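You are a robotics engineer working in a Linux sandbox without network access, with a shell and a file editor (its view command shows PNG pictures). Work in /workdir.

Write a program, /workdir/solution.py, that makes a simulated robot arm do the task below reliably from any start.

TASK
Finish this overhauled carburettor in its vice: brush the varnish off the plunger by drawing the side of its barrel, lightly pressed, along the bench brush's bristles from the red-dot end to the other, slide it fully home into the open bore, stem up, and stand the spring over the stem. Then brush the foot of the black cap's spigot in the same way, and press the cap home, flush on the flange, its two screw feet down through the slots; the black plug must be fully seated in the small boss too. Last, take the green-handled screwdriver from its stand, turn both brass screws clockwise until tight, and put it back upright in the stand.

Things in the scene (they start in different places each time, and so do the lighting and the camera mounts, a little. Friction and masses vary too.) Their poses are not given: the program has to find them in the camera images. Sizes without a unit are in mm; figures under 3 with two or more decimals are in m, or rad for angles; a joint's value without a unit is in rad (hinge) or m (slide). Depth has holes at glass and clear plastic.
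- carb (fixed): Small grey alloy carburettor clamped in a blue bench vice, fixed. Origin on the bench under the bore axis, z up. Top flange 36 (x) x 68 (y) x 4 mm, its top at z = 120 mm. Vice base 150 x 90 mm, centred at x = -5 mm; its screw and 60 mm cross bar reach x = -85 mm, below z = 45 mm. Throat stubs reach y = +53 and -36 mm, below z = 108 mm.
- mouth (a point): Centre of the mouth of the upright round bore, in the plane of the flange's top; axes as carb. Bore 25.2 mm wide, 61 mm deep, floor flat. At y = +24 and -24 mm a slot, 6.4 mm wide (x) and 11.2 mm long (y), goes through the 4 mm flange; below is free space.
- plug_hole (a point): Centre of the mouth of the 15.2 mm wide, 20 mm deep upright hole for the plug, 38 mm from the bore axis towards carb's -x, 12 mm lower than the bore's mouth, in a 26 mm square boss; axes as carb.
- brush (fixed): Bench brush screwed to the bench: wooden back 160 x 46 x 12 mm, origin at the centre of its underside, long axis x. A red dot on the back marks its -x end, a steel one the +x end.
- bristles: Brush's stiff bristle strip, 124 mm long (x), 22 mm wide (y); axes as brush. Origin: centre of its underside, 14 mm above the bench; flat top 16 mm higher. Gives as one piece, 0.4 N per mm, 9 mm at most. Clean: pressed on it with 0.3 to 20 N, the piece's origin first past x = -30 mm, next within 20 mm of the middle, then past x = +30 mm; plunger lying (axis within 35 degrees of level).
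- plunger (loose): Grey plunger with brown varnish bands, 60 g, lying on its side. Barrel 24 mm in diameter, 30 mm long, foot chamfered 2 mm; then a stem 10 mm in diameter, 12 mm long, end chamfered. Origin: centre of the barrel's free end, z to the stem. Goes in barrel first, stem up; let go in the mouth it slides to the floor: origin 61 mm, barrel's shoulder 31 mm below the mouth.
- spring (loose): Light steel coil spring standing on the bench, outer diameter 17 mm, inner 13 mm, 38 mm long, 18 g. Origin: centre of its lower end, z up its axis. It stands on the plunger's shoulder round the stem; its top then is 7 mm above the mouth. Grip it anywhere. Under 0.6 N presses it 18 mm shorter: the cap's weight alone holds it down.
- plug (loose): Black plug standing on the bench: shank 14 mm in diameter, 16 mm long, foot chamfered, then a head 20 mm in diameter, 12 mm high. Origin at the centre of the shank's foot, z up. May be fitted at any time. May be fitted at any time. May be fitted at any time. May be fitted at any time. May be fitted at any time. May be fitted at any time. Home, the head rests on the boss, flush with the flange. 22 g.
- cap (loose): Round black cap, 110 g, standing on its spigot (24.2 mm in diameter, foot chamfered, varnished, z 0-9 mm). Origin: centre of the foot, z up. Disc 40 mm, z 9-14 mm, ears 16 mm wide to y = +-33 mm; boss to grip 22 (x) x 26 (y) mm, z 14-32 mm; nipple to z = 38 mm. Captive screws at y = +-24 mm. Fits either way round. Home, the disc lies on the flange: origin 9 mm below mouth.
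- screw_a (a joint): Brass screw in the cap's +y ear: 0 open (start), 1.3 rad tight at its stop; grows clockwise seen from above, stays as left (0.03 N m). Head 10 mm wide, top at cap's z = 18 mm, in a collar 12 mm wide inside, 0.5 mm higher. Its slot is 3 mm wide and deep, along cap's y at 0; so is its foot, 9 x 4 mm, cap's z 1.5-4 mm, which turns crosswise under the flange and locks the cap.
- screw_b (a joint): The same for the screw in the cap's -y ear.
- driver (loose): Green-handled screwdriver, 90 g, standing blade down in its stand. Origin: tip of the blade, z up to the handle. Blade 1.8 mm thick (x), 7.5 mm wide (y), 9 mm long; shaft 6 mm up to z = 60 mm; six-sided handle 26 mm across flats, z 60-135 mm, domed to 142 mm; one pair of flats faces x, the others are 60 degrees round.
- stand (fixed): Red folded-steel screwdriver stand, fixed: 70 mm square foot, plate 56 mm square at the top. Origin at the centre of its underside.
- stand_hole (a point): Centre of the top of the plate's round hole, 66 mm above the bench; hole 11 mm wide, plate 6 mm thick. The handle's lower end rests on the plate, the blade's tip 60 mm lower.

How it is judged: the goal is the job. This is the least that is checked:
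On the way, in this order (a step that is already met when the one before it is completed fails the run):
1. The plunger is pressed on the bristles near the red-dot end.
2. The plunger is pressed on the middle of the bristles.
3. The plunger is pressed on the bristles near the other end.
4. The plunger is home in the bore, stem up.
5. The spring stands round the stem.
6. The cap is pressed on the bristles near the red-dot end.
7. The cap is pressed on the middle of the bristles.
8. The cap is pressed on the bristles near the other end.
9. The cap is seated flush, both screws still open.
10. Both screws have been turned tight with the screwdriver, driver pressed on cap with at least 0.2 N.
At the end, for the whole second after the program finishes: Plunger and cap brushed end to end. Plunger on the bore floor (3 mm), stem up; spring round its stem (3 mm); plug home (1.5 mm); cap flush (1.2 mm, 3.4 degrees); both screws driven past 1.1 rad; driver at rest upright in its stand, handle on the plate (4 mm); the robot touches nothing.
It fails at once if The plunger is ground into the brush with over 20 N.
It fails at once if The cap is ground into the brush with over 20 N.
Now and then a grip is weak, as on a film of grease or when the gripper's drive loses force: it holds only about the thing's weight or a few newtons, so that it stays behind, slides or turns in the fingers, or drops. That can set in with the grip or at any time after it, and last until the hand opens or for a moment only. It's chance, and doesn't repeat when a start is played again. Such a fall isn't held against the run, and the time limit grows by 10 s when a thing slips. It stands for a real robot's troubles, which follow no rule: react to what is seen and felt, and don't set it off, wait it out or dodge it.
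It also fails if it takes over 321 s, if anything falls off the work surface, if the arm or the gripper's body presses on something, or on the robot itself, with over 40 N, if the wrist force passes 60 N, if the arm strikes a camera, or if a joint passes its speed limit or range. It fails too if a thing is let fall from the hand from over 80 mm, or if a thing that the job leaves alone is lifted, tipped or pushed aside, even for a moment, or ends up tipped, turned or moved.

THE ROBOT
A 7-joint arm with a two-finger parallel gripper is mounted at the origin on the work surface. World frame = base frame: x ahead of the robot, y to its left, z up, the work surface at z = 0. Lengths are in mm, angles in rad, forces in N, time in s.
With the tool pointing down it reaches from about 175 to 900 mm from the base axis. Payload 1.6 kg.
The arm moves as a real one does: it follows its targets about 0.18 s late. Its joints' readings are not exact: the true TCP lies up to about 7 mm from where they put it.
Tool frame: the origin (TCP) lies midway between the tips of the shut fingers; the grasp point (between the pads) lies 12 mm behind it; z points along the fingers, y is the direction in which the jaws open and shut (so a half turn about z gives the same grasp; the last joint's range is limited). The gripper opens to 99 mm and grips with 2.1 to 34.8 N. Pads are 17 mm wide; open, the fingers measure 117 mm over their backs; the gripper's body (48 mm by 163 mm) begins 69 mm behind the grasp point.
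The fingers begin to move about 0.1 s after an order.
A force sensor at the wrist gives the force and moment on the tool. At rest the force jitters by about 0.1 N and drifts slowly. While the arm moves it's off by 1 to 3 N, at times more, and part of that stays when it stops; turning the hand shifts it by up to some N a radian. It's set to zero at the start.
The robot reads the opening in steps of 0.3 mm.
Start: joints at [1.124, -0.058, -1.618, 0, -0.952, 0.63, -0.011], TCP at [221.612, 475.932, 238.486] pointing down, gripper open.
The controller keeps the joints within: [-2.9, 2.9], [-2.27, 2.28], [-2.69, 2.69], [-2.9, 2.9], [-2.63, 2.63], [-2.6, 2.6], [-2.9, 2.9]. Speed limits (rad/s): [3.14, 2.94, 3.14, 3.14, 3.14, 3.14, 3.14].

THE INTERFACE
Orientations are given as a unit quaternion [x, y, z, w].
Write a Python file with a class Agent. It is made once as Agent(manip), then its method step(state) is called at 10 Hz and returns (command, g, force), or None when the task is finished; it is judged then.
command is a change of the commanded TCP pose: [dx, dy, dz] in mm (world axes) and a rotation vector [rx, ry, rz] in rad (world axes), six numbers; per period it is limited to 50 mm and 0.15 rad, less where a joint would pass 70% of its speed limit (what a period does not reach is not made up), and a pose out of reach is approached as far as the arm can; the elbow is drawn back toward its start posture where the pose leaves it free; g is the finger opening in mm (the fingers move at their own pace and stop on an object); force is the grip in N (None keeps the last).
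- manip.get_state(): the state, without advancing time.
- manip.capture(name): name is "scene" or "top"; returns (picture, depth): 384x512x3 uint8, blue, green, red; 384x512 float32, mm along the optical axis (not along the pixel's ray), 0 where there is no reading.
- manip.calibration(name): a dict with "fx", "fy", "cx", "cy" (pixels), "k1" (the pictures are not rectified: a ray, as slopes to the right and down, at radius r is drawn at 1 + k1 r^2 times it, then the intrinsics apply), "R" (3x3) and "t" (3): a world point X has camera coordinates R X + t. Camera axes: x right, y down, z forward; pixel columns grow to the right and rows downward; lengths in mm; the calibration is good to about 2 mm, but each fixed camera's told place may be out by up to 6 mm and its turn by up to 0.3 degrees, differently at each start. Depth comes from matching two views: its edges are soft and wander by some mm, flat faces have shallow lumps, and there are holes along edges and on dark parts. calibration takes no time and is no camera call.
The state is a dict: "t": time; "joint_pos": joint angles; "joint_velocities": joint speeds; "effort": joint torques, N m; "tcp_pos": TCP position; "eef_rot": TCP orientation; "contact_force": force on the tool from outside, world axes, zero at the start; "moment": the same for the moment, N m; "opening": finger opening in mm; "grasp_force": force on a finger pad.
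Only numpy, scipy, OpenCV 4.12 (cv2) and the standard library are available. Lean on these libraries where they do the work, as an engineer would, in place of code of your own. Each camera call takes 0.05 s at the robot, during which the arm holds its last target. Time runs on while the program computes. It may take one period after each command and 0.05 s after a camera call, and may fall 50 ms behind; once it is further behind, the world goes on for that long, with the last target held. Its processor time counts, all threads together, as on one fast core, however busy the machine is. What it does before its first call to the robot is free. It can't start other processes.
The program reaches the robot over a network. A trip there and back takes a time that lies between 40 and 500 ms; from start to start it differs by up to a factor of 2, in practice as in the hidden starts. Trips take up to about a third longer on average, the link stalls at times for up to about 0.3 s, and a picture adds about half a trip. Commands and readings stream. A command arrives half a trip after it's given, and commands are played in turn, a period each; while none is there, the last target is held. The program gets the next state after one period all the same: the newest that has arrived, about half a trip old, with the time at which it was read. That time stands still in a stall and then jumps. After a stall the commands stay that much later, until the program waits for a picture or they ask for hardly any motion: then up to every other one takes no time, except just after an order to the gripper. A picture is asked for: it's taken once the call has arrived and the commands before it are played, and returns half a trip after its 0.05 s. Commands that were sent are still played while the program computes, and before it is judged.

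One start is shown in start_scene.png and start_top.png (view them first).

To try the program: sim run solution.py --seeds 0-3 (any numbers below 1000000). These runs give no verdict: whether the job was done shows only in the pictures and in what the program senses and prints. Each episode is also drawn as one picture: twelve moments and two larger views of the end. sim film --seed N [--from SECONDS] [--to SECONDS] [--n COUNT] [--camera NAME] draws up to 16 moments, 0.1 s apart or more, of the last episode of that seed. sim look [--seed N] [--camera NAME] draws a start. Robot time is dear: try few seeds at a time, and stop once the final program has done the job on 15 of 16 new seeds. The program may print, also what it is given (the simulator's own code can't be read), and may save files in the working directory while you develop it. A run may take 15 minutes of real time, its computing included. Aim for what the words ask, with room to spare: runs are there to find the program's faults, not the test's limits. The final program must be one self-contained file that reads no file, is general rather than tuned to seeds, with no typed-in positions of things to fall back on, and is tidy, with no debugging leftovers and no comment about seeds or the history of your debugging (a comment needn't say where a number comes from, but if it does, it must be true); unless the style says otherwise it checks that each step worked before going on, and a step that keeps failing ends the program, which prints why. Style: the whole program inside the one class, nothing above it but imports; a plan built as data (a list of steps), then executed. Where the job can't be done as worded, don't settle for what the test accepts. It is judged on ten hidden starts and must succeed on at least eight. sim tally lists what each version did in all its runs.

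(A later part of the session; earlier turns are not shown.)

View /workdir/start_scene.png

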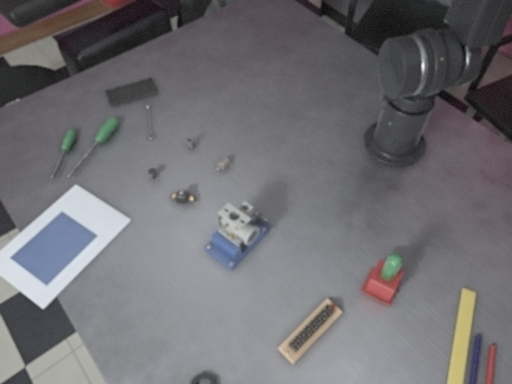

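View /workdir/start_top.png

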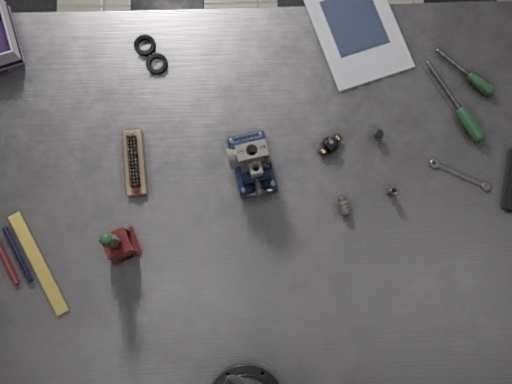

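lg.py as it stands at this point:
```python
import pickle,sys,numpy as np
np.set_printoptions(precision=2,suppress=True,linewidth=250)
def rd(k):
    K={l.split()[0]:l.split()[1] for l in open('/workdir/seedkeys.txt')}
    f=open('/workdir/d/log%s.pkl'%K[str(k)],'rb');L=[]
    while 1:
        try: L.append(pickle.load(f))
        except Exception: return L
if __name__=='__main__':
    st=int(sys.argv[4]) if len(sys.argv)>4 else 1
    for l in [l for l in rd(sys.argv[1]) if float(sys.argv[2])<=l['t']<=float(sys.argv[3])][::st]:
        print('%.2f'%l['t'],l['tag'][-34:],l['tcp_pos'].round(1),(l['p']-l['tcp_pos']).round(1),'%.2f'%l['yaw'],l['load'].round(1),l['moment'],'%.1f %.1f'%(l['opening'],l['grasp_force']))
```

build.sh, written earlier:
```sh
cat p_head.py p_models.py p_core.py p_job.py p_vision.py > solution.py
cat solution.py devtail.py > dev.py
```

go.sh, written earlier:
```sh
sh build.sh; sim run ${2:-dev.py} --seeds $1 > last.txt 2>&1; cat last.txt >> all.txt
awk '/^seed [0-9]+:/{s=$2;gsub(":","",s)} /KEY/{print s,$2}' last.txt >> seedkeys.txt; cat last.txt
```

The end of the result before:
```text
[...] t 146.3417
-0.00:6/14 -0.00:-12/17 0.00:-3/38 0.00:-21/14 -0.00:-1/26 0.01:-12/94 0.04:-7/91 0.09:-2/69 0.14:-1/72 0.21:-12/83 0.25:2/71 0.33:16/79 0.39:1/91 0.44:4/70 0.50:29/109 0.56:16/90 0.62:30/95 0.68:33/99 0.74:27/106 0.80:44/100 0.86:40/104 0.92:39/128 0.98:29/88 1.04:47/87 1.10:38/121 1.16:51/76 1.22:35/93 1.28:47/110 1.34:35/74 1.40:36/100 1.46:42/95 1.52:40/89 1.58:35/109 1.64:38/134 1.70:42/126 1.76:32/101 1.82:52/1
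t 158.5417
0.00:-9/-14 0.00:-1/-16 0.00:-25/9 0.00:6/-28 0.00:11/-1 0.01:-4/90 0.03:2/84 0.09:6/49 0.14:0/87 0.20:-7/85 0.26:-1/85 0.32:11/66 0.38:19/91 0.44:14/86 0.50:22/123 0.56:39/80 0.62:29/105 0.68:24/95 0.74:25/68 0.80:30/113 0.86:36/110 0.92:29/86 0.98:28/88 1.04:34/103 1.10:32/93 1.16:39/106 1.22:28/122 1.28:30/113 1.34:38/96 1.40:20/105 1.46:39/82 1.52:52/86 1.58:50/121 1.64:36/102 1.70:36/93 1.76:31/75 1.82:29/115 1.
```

```bash
cd /workdir; cat > faulttail.py <<'E'

import json
_Dev=Agent
class Agent(_Dev):
    def __init__(s,m):
        _Dev.__init__(s,m)
        K={l.split()[6]:l.split()[1][:-1] for l in open('/workdir/keys.txt')}
        c=json.load(open('/workdir/faults.json'))[K[s.key]]
        s.plan=[s.plan[i] for i in [0,1]+c['steps']];s.faults=c['drops']
    def take(s,name):
        yield from _Dev.take(s,name)
        for f in s.faults:
            if f[0]==name:
                s.faults.remove(f)
                _,x,y,z,dyaw,tilt,vy=f
                p=np.array([x,y,z],float);rad=s.bearing(p)
                yield from s.travel(p,s.nearest(s.yaw,rad) if dyaw is None else rad+np.radians(dyaw),np.radians(tilt))
                yield from s.settle()
                for k in range(6): yield from s.tick(s.pos+[0,vy/10*min(1,(k+1)/3),0])
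                s.held=None;s.gap=s.state['opening']+25
                for k in range(4): yield from s.tick(s.pos+[0,vy/10,0])
                yield from s.move(s.pos+40*s.UP);s.gap=0.0
                yield from s.wait(5)
                raise RuntimeError('injected drop')
E
echo 'cat dev.py faulttail.py > fault.py' >> build.sh
cat > faults.json <<'E'
{"8":{"steps":[2,3,4,5],"drops":[["plug",480,-130,45,30,-50,100],["spring",520,-290,55,-40,-50,100]]},
 "9":{"steps":[3,4,7],"drops":[["plunger",400,90,60,0,0,250],["cap",450,-150,55,0,-45,0]]},
 "10":{"steps":[8],"drops":[["driver",430,100,120,40,-30,100]]}}
E
sh go.sh 8-10 fault.py | grep -v "^ *[0-9.]* \(close\|height\) \(68\|36\|err\)"
```

```text
seed 8: stopped at 33.85 s: the arm or the gripper's body pressed on something with over 40 N (gripper body/arm wrist3 on carb_c53) (33.85 s, 0.21 s of it while the program computed)
  peaks (forces smoothed over 0.04 s; joint_speed as a share of its limit): {'wrist_N': 42.94, 'joint_speed': 0.41}
  printed:
    KEY 6963
      0.6 s  done: find everything
       shift [1.1 7.1 3.3] dyaw 0.62 mouth [523.6  62.7 123.3] standyaw 76
     19.6 s  done: measure the flange by touch
       25.1 close 20.0 -> 19.6  f 14/14.0 yaw 6 d [ 0.  -0.1 -0. ] [-0.4  0.2  1.9]
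       28.9 close 20.0 -> 19.0  f 20/20.0 yaw -84 d [-0.1 -0.  -0. ] [-0.1  1.  -0.1]
seed 9: stopped at 38.68 s: the force at the wrist passed 60 N (38.68 s, 0.23 s of it while the program computed)
  peaks (forces smoothed over 0.04 s; joint_speed as a share of its limit): {'wrist_N': 65.61, 'joint_speed': 0.4}
  printed:
    KEY 17705
      0.5 s  done: find everything
       shift [-2.9  0.4  3.4] dyaw 0.14 mouth [559.4  -4.  123.4] standyaw 63
     19.2 s  done: measure the flange by touch
       28.1 close 24.0 -> 23.1  f 30/29.8 yaw -2 d [-0.2  0.1 -0.1] [-0.3 -0.1 -0.2]
     32.9 s  could not brush the plunger: injected drop
       36.5 look bore 2.4 [('plug', 'up', array([ 485., -350.]), 2, 0.0), ('plunger', 'lying', array([395., 278.]), 44, 0.0), ('spring', 'up', array([ 616., -337.]), 3, 0.0), ('cap', 'up', array([ 560., -196.]), 15, 0.0), ('driver', 'stowed', array([0.]), 0, 0)]
seed 10: ran (266.22 s, 0.25 s of it while the program computed)
  peaks (forces smoothed over 0.04 s; joint_speed as a share of its limit): {'wrist_N': 21.06, 'joint_speed': 0.64}
  printed:
    KEY 63325
      0.6 s  done: find everything
       shift [3.3 8.8 3.4] dyaw 0.87 mouth [565.  -11.6 123.4] standyaw 78
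     19.6 s  done: measure the flange by touch
       25.0 close 28.0 -> 26.1  f 8/8.0 yaw -12 d [-0.1  0.1 -0.1] [-0.1  0.   0.4]
       29.0 close 28.0 -> 29.1  f 34/33.4 yaw 78 d [-0.1 -0.2 -0.1] [-2.3  0.3  1.4]
       31.7 close 28.0 -> 27.5  f 34/33.9 yaw 96 d [-0.5 -0.  -0.1] [-0.1 -0.1 -0.1]
       34.1 close 28.0 -> 26.1  f 34/33.9 yaw 103 d [-0.1  0.1 -0.1] [-0.5  0.   0.3]
     40.6 s  could not tighten the first screw: injected drop
       44.2 look bore 3.3 [('plug', 'up', array([ 594., -323.]), 7, 0.0), ('plunger', 'lying', array([ 408., -216.]), 370, 0.0), ('spring', 'up', array([ 553., -201.]), 4, 0.0), ('cap', 'up', array([ 468., -376.]), 147, 0.0), ('driver', 'lying', array([450., 175.]), 233, 0.0)]
       53.2 close 28.0 -> 28.6  f 34/33.9 yaw 53 d [-0.2 -0.  -0.2] [ 0.2  0.  -0.4]
       71.0 close 28.0 -> 28.6  f 34/33.9 yaw -15 d [-0.2 -0.  -0.2] [0.  0.5 0.7]
       82.1 insert [ -0.1   0.  -11.9] [ 0.   0.3 -0.2]
       92.0 look bore 2.0 [('plug', 'up', array([ 594., -323.]), 7, 0.0), ('plunger', 'lying', array([ 408., -216.]), 370, 0.0), ('spring', 'up', array([ 553., -201.]), 4, 0.0), ('cap', 'up', array([ 468., -376.]), 147, 0.0), ('driver', 'lying', array([347., 437.]), 334, 0.0)]
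       100.2 close 28.0 -> 28.6  f 34/33.8 yaw -26 d [-0.2 -0.1 -0.2] [-0.1 -0.2 -0.8]
       115.4 close 28.0 -> 28.3  f 34/33.9 yaw 17 d [-0.2  0.  -0.2] [-0.1 -0.1  1.3]
       132.6 insert [  1.9  -2.2 -11.7] [-0.3  0.2  0.3]
       139.3 look bore 1.5 [('plug', 'up', array([ 594., -323.]), 7, 0.0), ('plunger', 'lying', array([ 408., -216.]), 370, 0.0), ('spring', 'up', array([ 553., -201.]), 4, 0.0), ('cap', 'up', array([ 468., -376.]), 147, 0.0), ('driver', 'stowed', array([0.]), 0, 0)]
       143.7 close 28.0 -> 26.1  f 8/8.0 yaw 13 d [-0.1  0.  -0.1] [ 0.1  0.1 -0.1]
       147.5 close 28.0 -> 28.8  f 34/34.0 yaw 103 d [-0.1  0.  -0.1] [ 0.1 -0.1  0.3]
       150.2 close 28.0 -> 25.8  f 34/10.9 yaw 118 d [-0.1  0.1 -0.1] [0.2 0.1 0. ]
       152.2 close 28.0 -> 25.8  f 34/34.0 yaw 118 d [-0.1  0.  -0.1] [-0.1  0.   0.1]
    depth 0.0 0.0 0.0 5.34
    160.7 s  could not tighten the first screw: the screwdriver has slid in the fingers
       170.1 insert [ -0.1  -0.  -11.7] [ 0.   0.2 -0.3]
       177.9 look bore 1.2 [('plug', 'up', array([ 594., -323.]), 7, 0.0), ('plunger', 'lying', array([ 408., -216.]), 370, 0.0), ('spring', 'up', array([ 553., -201.]), 4, 0.0), ('cap', 'up', array([ 468., -376.]), 147, 0.0), ('driver', 'stowed', array([0.]), 0, 0)]
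       182.8 close 28.0 -> 29.4  f 8/8.0 yaw -32 d [-0.1  0.1 -0.1] [-0.1 -0.1  0.3]
       186.4 close 28.0 -> 25.8  f 34/34.0 yaw 58 d [-0.2  0.  -0.1] [-0.   0.1  0.3]
    depth 0.0 0.0 0.0 5.34
    194.8 s  could not tighten the first screw: the screwdriver has slid in the fingers
       204.4 insert [ -0.1   0.  -11.9] [0.1 0.1 0.1]
       212.6 look bore 1.1 [('plug', 'up', array([ 594., -323.]), 7, 0.0), ('plunger', 'lying', array([ 408., -216.]), 370, 0.0), ('spring', 'up', array([ 553., -201.]), 4, 0.0), ('cap', 'up', array([ 468., -376.]), 147, 0.0), ('driver', 'stowed', array([0.]), 0, 0)]
       217.4 close 28.0 -> 29.4  f 8/8.0 yaw -32 d [-0.1  0.1 -0.1] [ 0.  -0.2  0.3]
       221.3 close 28.0 -> 25.8  f 34/34.0 yaw 58 d [-0.1  0.  -0.1] [0.1 0.  0.2]
    depth 0.0 0.0 0.0 5.1
    229.7 s  could not tighten the first screw: the screwdriver has slid in the fingers
       239.2 insert [ -0.1   0.  -11.5] [ 0.1 -0.2 -0. ]
       247.3 look bore 1.8 [('plug', 'up', array([ 594., -323.]), 7, 0.0), ('plunger', 'lying', array([ 408., -216.]), 370, 0.0), ('spring', 'up', array([ 553., -201.]), 4, 0.0), ('cap', 'up', array([ 468., -376.]), 147, 0.0), ('driver', 'stowed', array([0.]), 0, 0)]
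       252.1 close 28.0 -> 29.4  f 8/8.0 yaw -32 d [-0.   0.1 -0.1] [ 0.2 -0.1  0.6]
       256.3 close 28.0 -> 25.8  f 34/34.0 yaw 58 d [-0.1  0.  -0.1] [-0.  -0.1  0.2]
    depth 0.0 0.0 0.0 5.13
    264.8 s  could not tighten the first screw: the screwdriver has slid in the fingers
    Giving up: could not tighten the first screw in 5 tries.
seed 8 drawn, picture: /workdir/pics/film_33_8.png
seed 9 drawn, picture: /workdir/pics/film_33_9.png
seed 10 drawn, picture: /workdir/pics/film_33_10.png
3 run
```

```bash
cd /workdir; python3 lg.py 9 36.5 39 2; python3 lg.py 10 70 90 6; sim film --seed 10 --from 52 --to 88 --n 16; sim film --seed 9 --from 31 --to 38.6 --n 9
```

View /workdir/pics/film_33_9.png

```text
36.67 e/make_ready/rearrange/travel/move [221.3 475.6 238. ] [ 26.8 -30.8 -10.3] 1.08 [ 0.1  0.3 -0.1] [-0.02  0.02  0.  ] 29.9 0.0
36.88 e/make_ready/rearrange/travel/move [224.1 473.2 236.9] [ 61.5 -72.  -24. ] 0.99 [0.  0.7 0.3] [ 0.06  0.03 -0.  ] 35.4 0.0
37.08 e/make_ready/rearrange/travel/move [244.7 449.2 228.6] [ 83.3 -96.8 -32.2] 0.90 [-0.6  0.8  0.5] [ 0.02  0.02 -0.  ] 35.9 0.0
37.28 e/make_ready/rearrange/travel/move [279.9 409.1 215.7] [  85.7 -100.1  -33.9] 0.82 [0.3 1.5 0.7] [ 0.01 -0.01 -0.  ] 35.9 0.0
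37.48 e/make_ready/rearrange/travel/move [320.9 361.3 199.9] [ 68.  -79.3 -27.2] 0.77 [ 1.4  0.6 -0.4] [-0.01 -0.01 -0.  ] 35.9 0.0
37.68 e/make_ready/rearrange/travel/move [358.4 316.8 185. ] [ 33.8 -38.7 -18.1] 0.76 [ 0.6 -0.4 -0. ] [-0.01 -0.01 -0.01] 35.9 0.0
37.88 e/make_ready/rearrange/travel/move [382.9 287.6 175.1] [  9.3  -9.5 -37.5] 0.76 [ 0.2 -0.1 -0.1] [-0.05 -0.03 -0.01] 35.9 0.0
38.08 e/make_ready/rearrange/travel/move [391.7 279.4 167.9] [  0.5  -1.3 -72.3] 0.76 [0.  0.1 0.3] [-0.   -0.01 -0.  ] 35.9 0.0
38.28 e/make_ready/rearrange/travel/move [392.1 279.1 142.5] [  0.1  -1.  -84.8] 0.76 [0.2 0.7 1. ] [ 0.02  0.01 -0.01] 35.9 0.0
38.48 e/make_ready/rearrange/travel/move [391.7 278.4 103.6] [  0.5  -0.3 -62.2] 0.76 [0.4 0.2 0.4] [-0.    0.01 -0.02] 35.9 0.0
70.05 e_ready/rearrange/grip/close/close [555.8 161.5  13.6] [ 0. -0.  0.] -0.26 [-0.2  0.5  0.8] [-0.1  -0.43 -0.  ] 50.0 0.0
70.65 e_ready/rearrange/grip/close/close [555.7 161.4  13.4] [ 0.1 -0.   0.2] -0.26 [0.2 0.5 0.9] [-0.1  -0.4  -0.02] 28.6 34.0
71.24 /insert/insert/travel/rise_to/move [555.7 161.4  13.4] [ 0.1  0.  39.6] -0.26 [0.  0.5 0.3] [-0.13 -0.49 -0.02] 28.6 33.9
71.85 /insert/insert/travel/rise_to/move [556.5 161.8 110.6] [ -0.6  -0.4 115.7] -0.26 [-0.9  0.2  0.4] [-0.13 -0.5  -0.01] 28.6 33.9
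72.45 n_driver/insert/insert/travel/move [556.4 161.5 257.3] [-20.4  16.7   8.4] -0.16 [-0.   0.5  1.2] [-0.13 -0.47  0.01] 28.6 33.9
73.05 n_driver/insert/insert/travel/move [505.5 204.6 264.3] [-73.5  61.2   1.3] 0.38 [ 0.8  0.3 -0.4] [ 0.   -0.41 -0.  ] 28.6 33.9
73.65 n_driver/insert/insert/travel/move [397.1 293.4 266.5] [-32.5  29.1  -0.9] 0.72 [-0.4  1.   0.1] [ 0.08 -0.07 -0.01] 28.6 33.9
74.25 n_driver/insert/insert/travel/move [365.9 322.9 262.2] [-1.2 -0.3  3.4] 0.72 [ 0.4  0.9 -0.3] [-0.02  0.04  0.  ] 28.6 33.9
74.84 n_driver/insert/insert/travel/move [362.8 321.  264.9] [  1.8   1.5 -31.6] 0.72 [-0.2  0.2 -0.3] [-0.34  0.4  -0.01] 28.6 33.9
75.45 n_driver/insert/insert/tare/settle [364.2 322.3 199.4] [  0.5   0.3 -15.8] 0.72 [-0.4 -0.  -0.6] [-0.34  0.41 -0.  ] 28.6 33.9
76.05 n_driver/insert/insert/tare/settle [364.9 322.9 184.3] [-0.2 -0.3 -0.7] 0.72 [-0.2  0.6  0. ] [-0.34  0.4  -0.01] 28.6 33.9
76.65 eturn_driver/insert/insert/descend [364.5 322.5 183.3] [ 0.2  0.  -2.3] 0.72 [-0. -0. -0.] [-0.34  0.38 -0.01] 28.6 33.9
77.25 eturn_driver/insert/insert/descend [364.4 322.5 179.6] [ 0.2  0.  -3. ] 0.72 [0.1 0.1 0. ] [-0.35  0.39  0.01] 28.6 34.0
77.85 eturn_driver/insert/insert/descend [364.5 322.6 174.9] [ 0.1 -0.  -3.3] 0.72 [ 0.2  0.1 -0.1] [-0.34  0.39 -0.  ] 28.6 33.9
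78.44 eturn_driver/insert/insert/descend [364.5 322.6 169.8] [ 0.1 -0.  -3.4] 0.72 [ 0.2  0.1 -0.2] [-0.35  0.39 -0.  ] 28.6 33.9
79.05 eturn_driver/insert/insert/descend [364.5 322.6 164.7] [ 0.1 -0.  -1.6] 0.72 [ 0.3  0.1 -0.3] [-0.35  0.42  0.01] 28.6 33.9
79.65 eturn_driver/insert/insert/descend [364.5 322.6 162. ] [ 0.2 -0.  -1.8] 0.72 [ 0.1  0.2 -0.1] [-0.33  0.4   0.  ] 28.6 33.9
80.25 eturn_driver/insert/insert/descend [364.5 322.6 159.1] [ 0.1 -0.  -1.9] 0.72 [ 0.1  0.1 -0.1] [-0.34  0.39 -0.  ] 28.6 33.9
80.85 eturn_driver/insert/insert/descend [364.5 322.6 156.1] [ 0.1 -0.  -1.9] 0.72 [ 0.3  0.2 -0.2] [-0.34  0.4  -0.01] 28.6 33.9
81.45 eturn_driver/insert/insert/descend [364.5 322.6 153.1] [ 0.1 -0.  -1.9] 0.72 [0.2 0.4 0. ] [-0.33  0.4  -0.02] 28.6 33.9
82.05 eturn_driver/insert/insert/descend [364.5 322.6 150.1] [ 0.1 -0.  -0.5] 0.72 [ 0.2 -0.  -0.1] [-0.34  0.39 -0.03] 28.6 33.9
82.65 arrange/return_driver/rise_to/move [364.6 322.7 146.3] [ -0.   -0.1 -14.5] 0.72 [ 0.2  0.2 -0.2] [-0.35  0.39 -0.01] 28.6 34.0
83.25 dy/rearrange/return_driver/descend [364.4 322.4 126.5] [ 0.3  0.1 -0. ] 0.72 [ 0.2  0.2 -0.2] [-0.35  0.4   0.01] 28.6 33.9
83.84 dy/rearrange/return_driver/descend [364.5 322.6 125.1] [ 0.1 -0.1 -3.1] 0.72 [ 0.   0.3 -0.2] [-0.34  0.39 -0.02] 28.6 33.9
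84.45 dy/rearrange/return_driver/descend [364.5 322.6 120.2] [ 0.1 -0.  -3.2] 0.72 [0.1 0.2 0.1] [-0.34  0.4  -0.01] 28.6 33.9
85.05 dy/rearrange/return_driver/descend [364.5 322.6 115.2] [ 0.1 -0.  -3.3] 0.72 [ 0.1 -0.   0.2] [-0.34  0.4  -0.  ] 28.6 33.9
85.65 dy/rearrange/return_driver/descend [364.5 322.6 110.1] [ 0.1 -0.  -3.3] 0.72 [0.1 0.1 0.1] [-0.34  0.39 -0.  ] 28.6 33.9
86.25 dy/rearrange/return_driver/descend [364.5 322.6 105.1] [ 0.1 -0.  -2. ] 0.72 [0.4 0.3 0.2] [-0.35  0.4  -0.01] 28.6 33.9
86.85 dy/rearrange/return_driver/descend [364.5 322.6 102. ] [ 0.1 -0.  -1.7] 0.72 [ 0.2  0.3 -0.1] [-0.33  0.4  -0.01] 28.6 34.0
87.44 dy/rearrange/return_driver/descend [364.5 322.6  99.2] [ 0.1 -0.  -1.9] 0.72 [0.5 0.1 0.1] [-0.33  0.39 -0.01] 28.6 33.9
88.05 ready/rearrange/return_driver/open [365.3 323.2  98.6] [-0.7 -0.7 -0.5] 0.72 [ 0.5 -0.1  4.6] [ 0.07 -0.06 -0.05] 28.6 33.9
88.64 arrange/return_driver/rise_to/move [364.  322.1  97.7] [ 0.7  0.4 46.6] 0.72 [0.4 0.2 0.4] [-0.29  0.31 -0.01] 52.0 0.0
89.25 e/make_ready/look/look/travel/move [365.4 323.3 169.6] [-0.8 -0.7  4.8] 0.72 [0.1 0.  1.3] [-0.27  0.29 -0.01] 52.0 0.0
89.84 e/make_ready/look/look/travel/move [364.2 322.5 174.2] [0.5 0.1 0.2] 0.72 [0.3 0.4 0.8] [-0.13  0.14 -0.01] 52.0 0.0
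picture: /workdir/pics/part_1_10.png
picture: /workdir/pics/part_2_9.png
```

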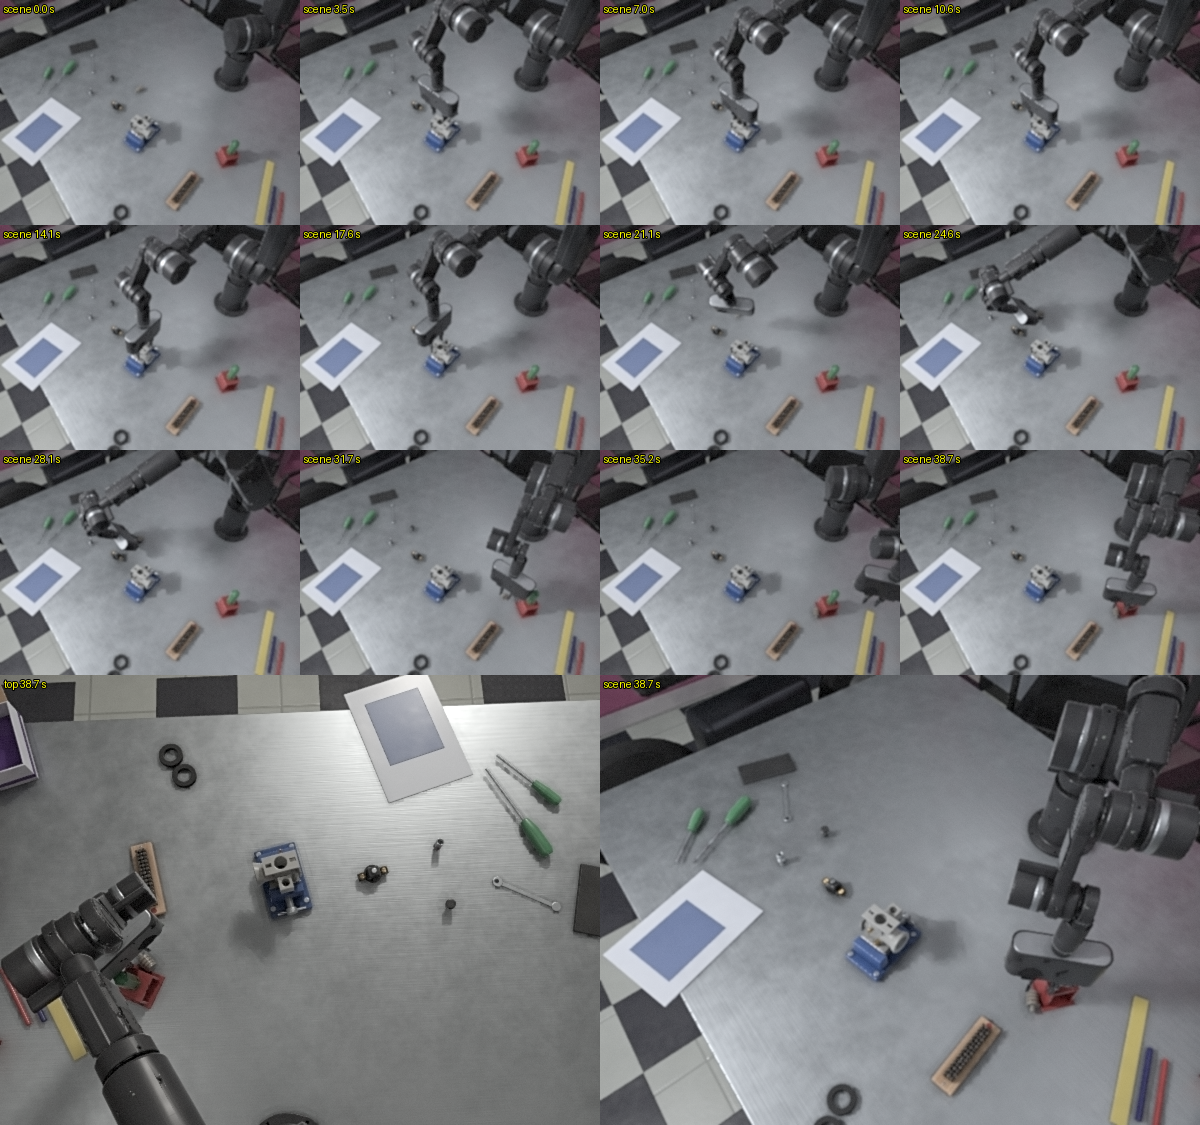

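View /workdir/pics/part_1_10.png

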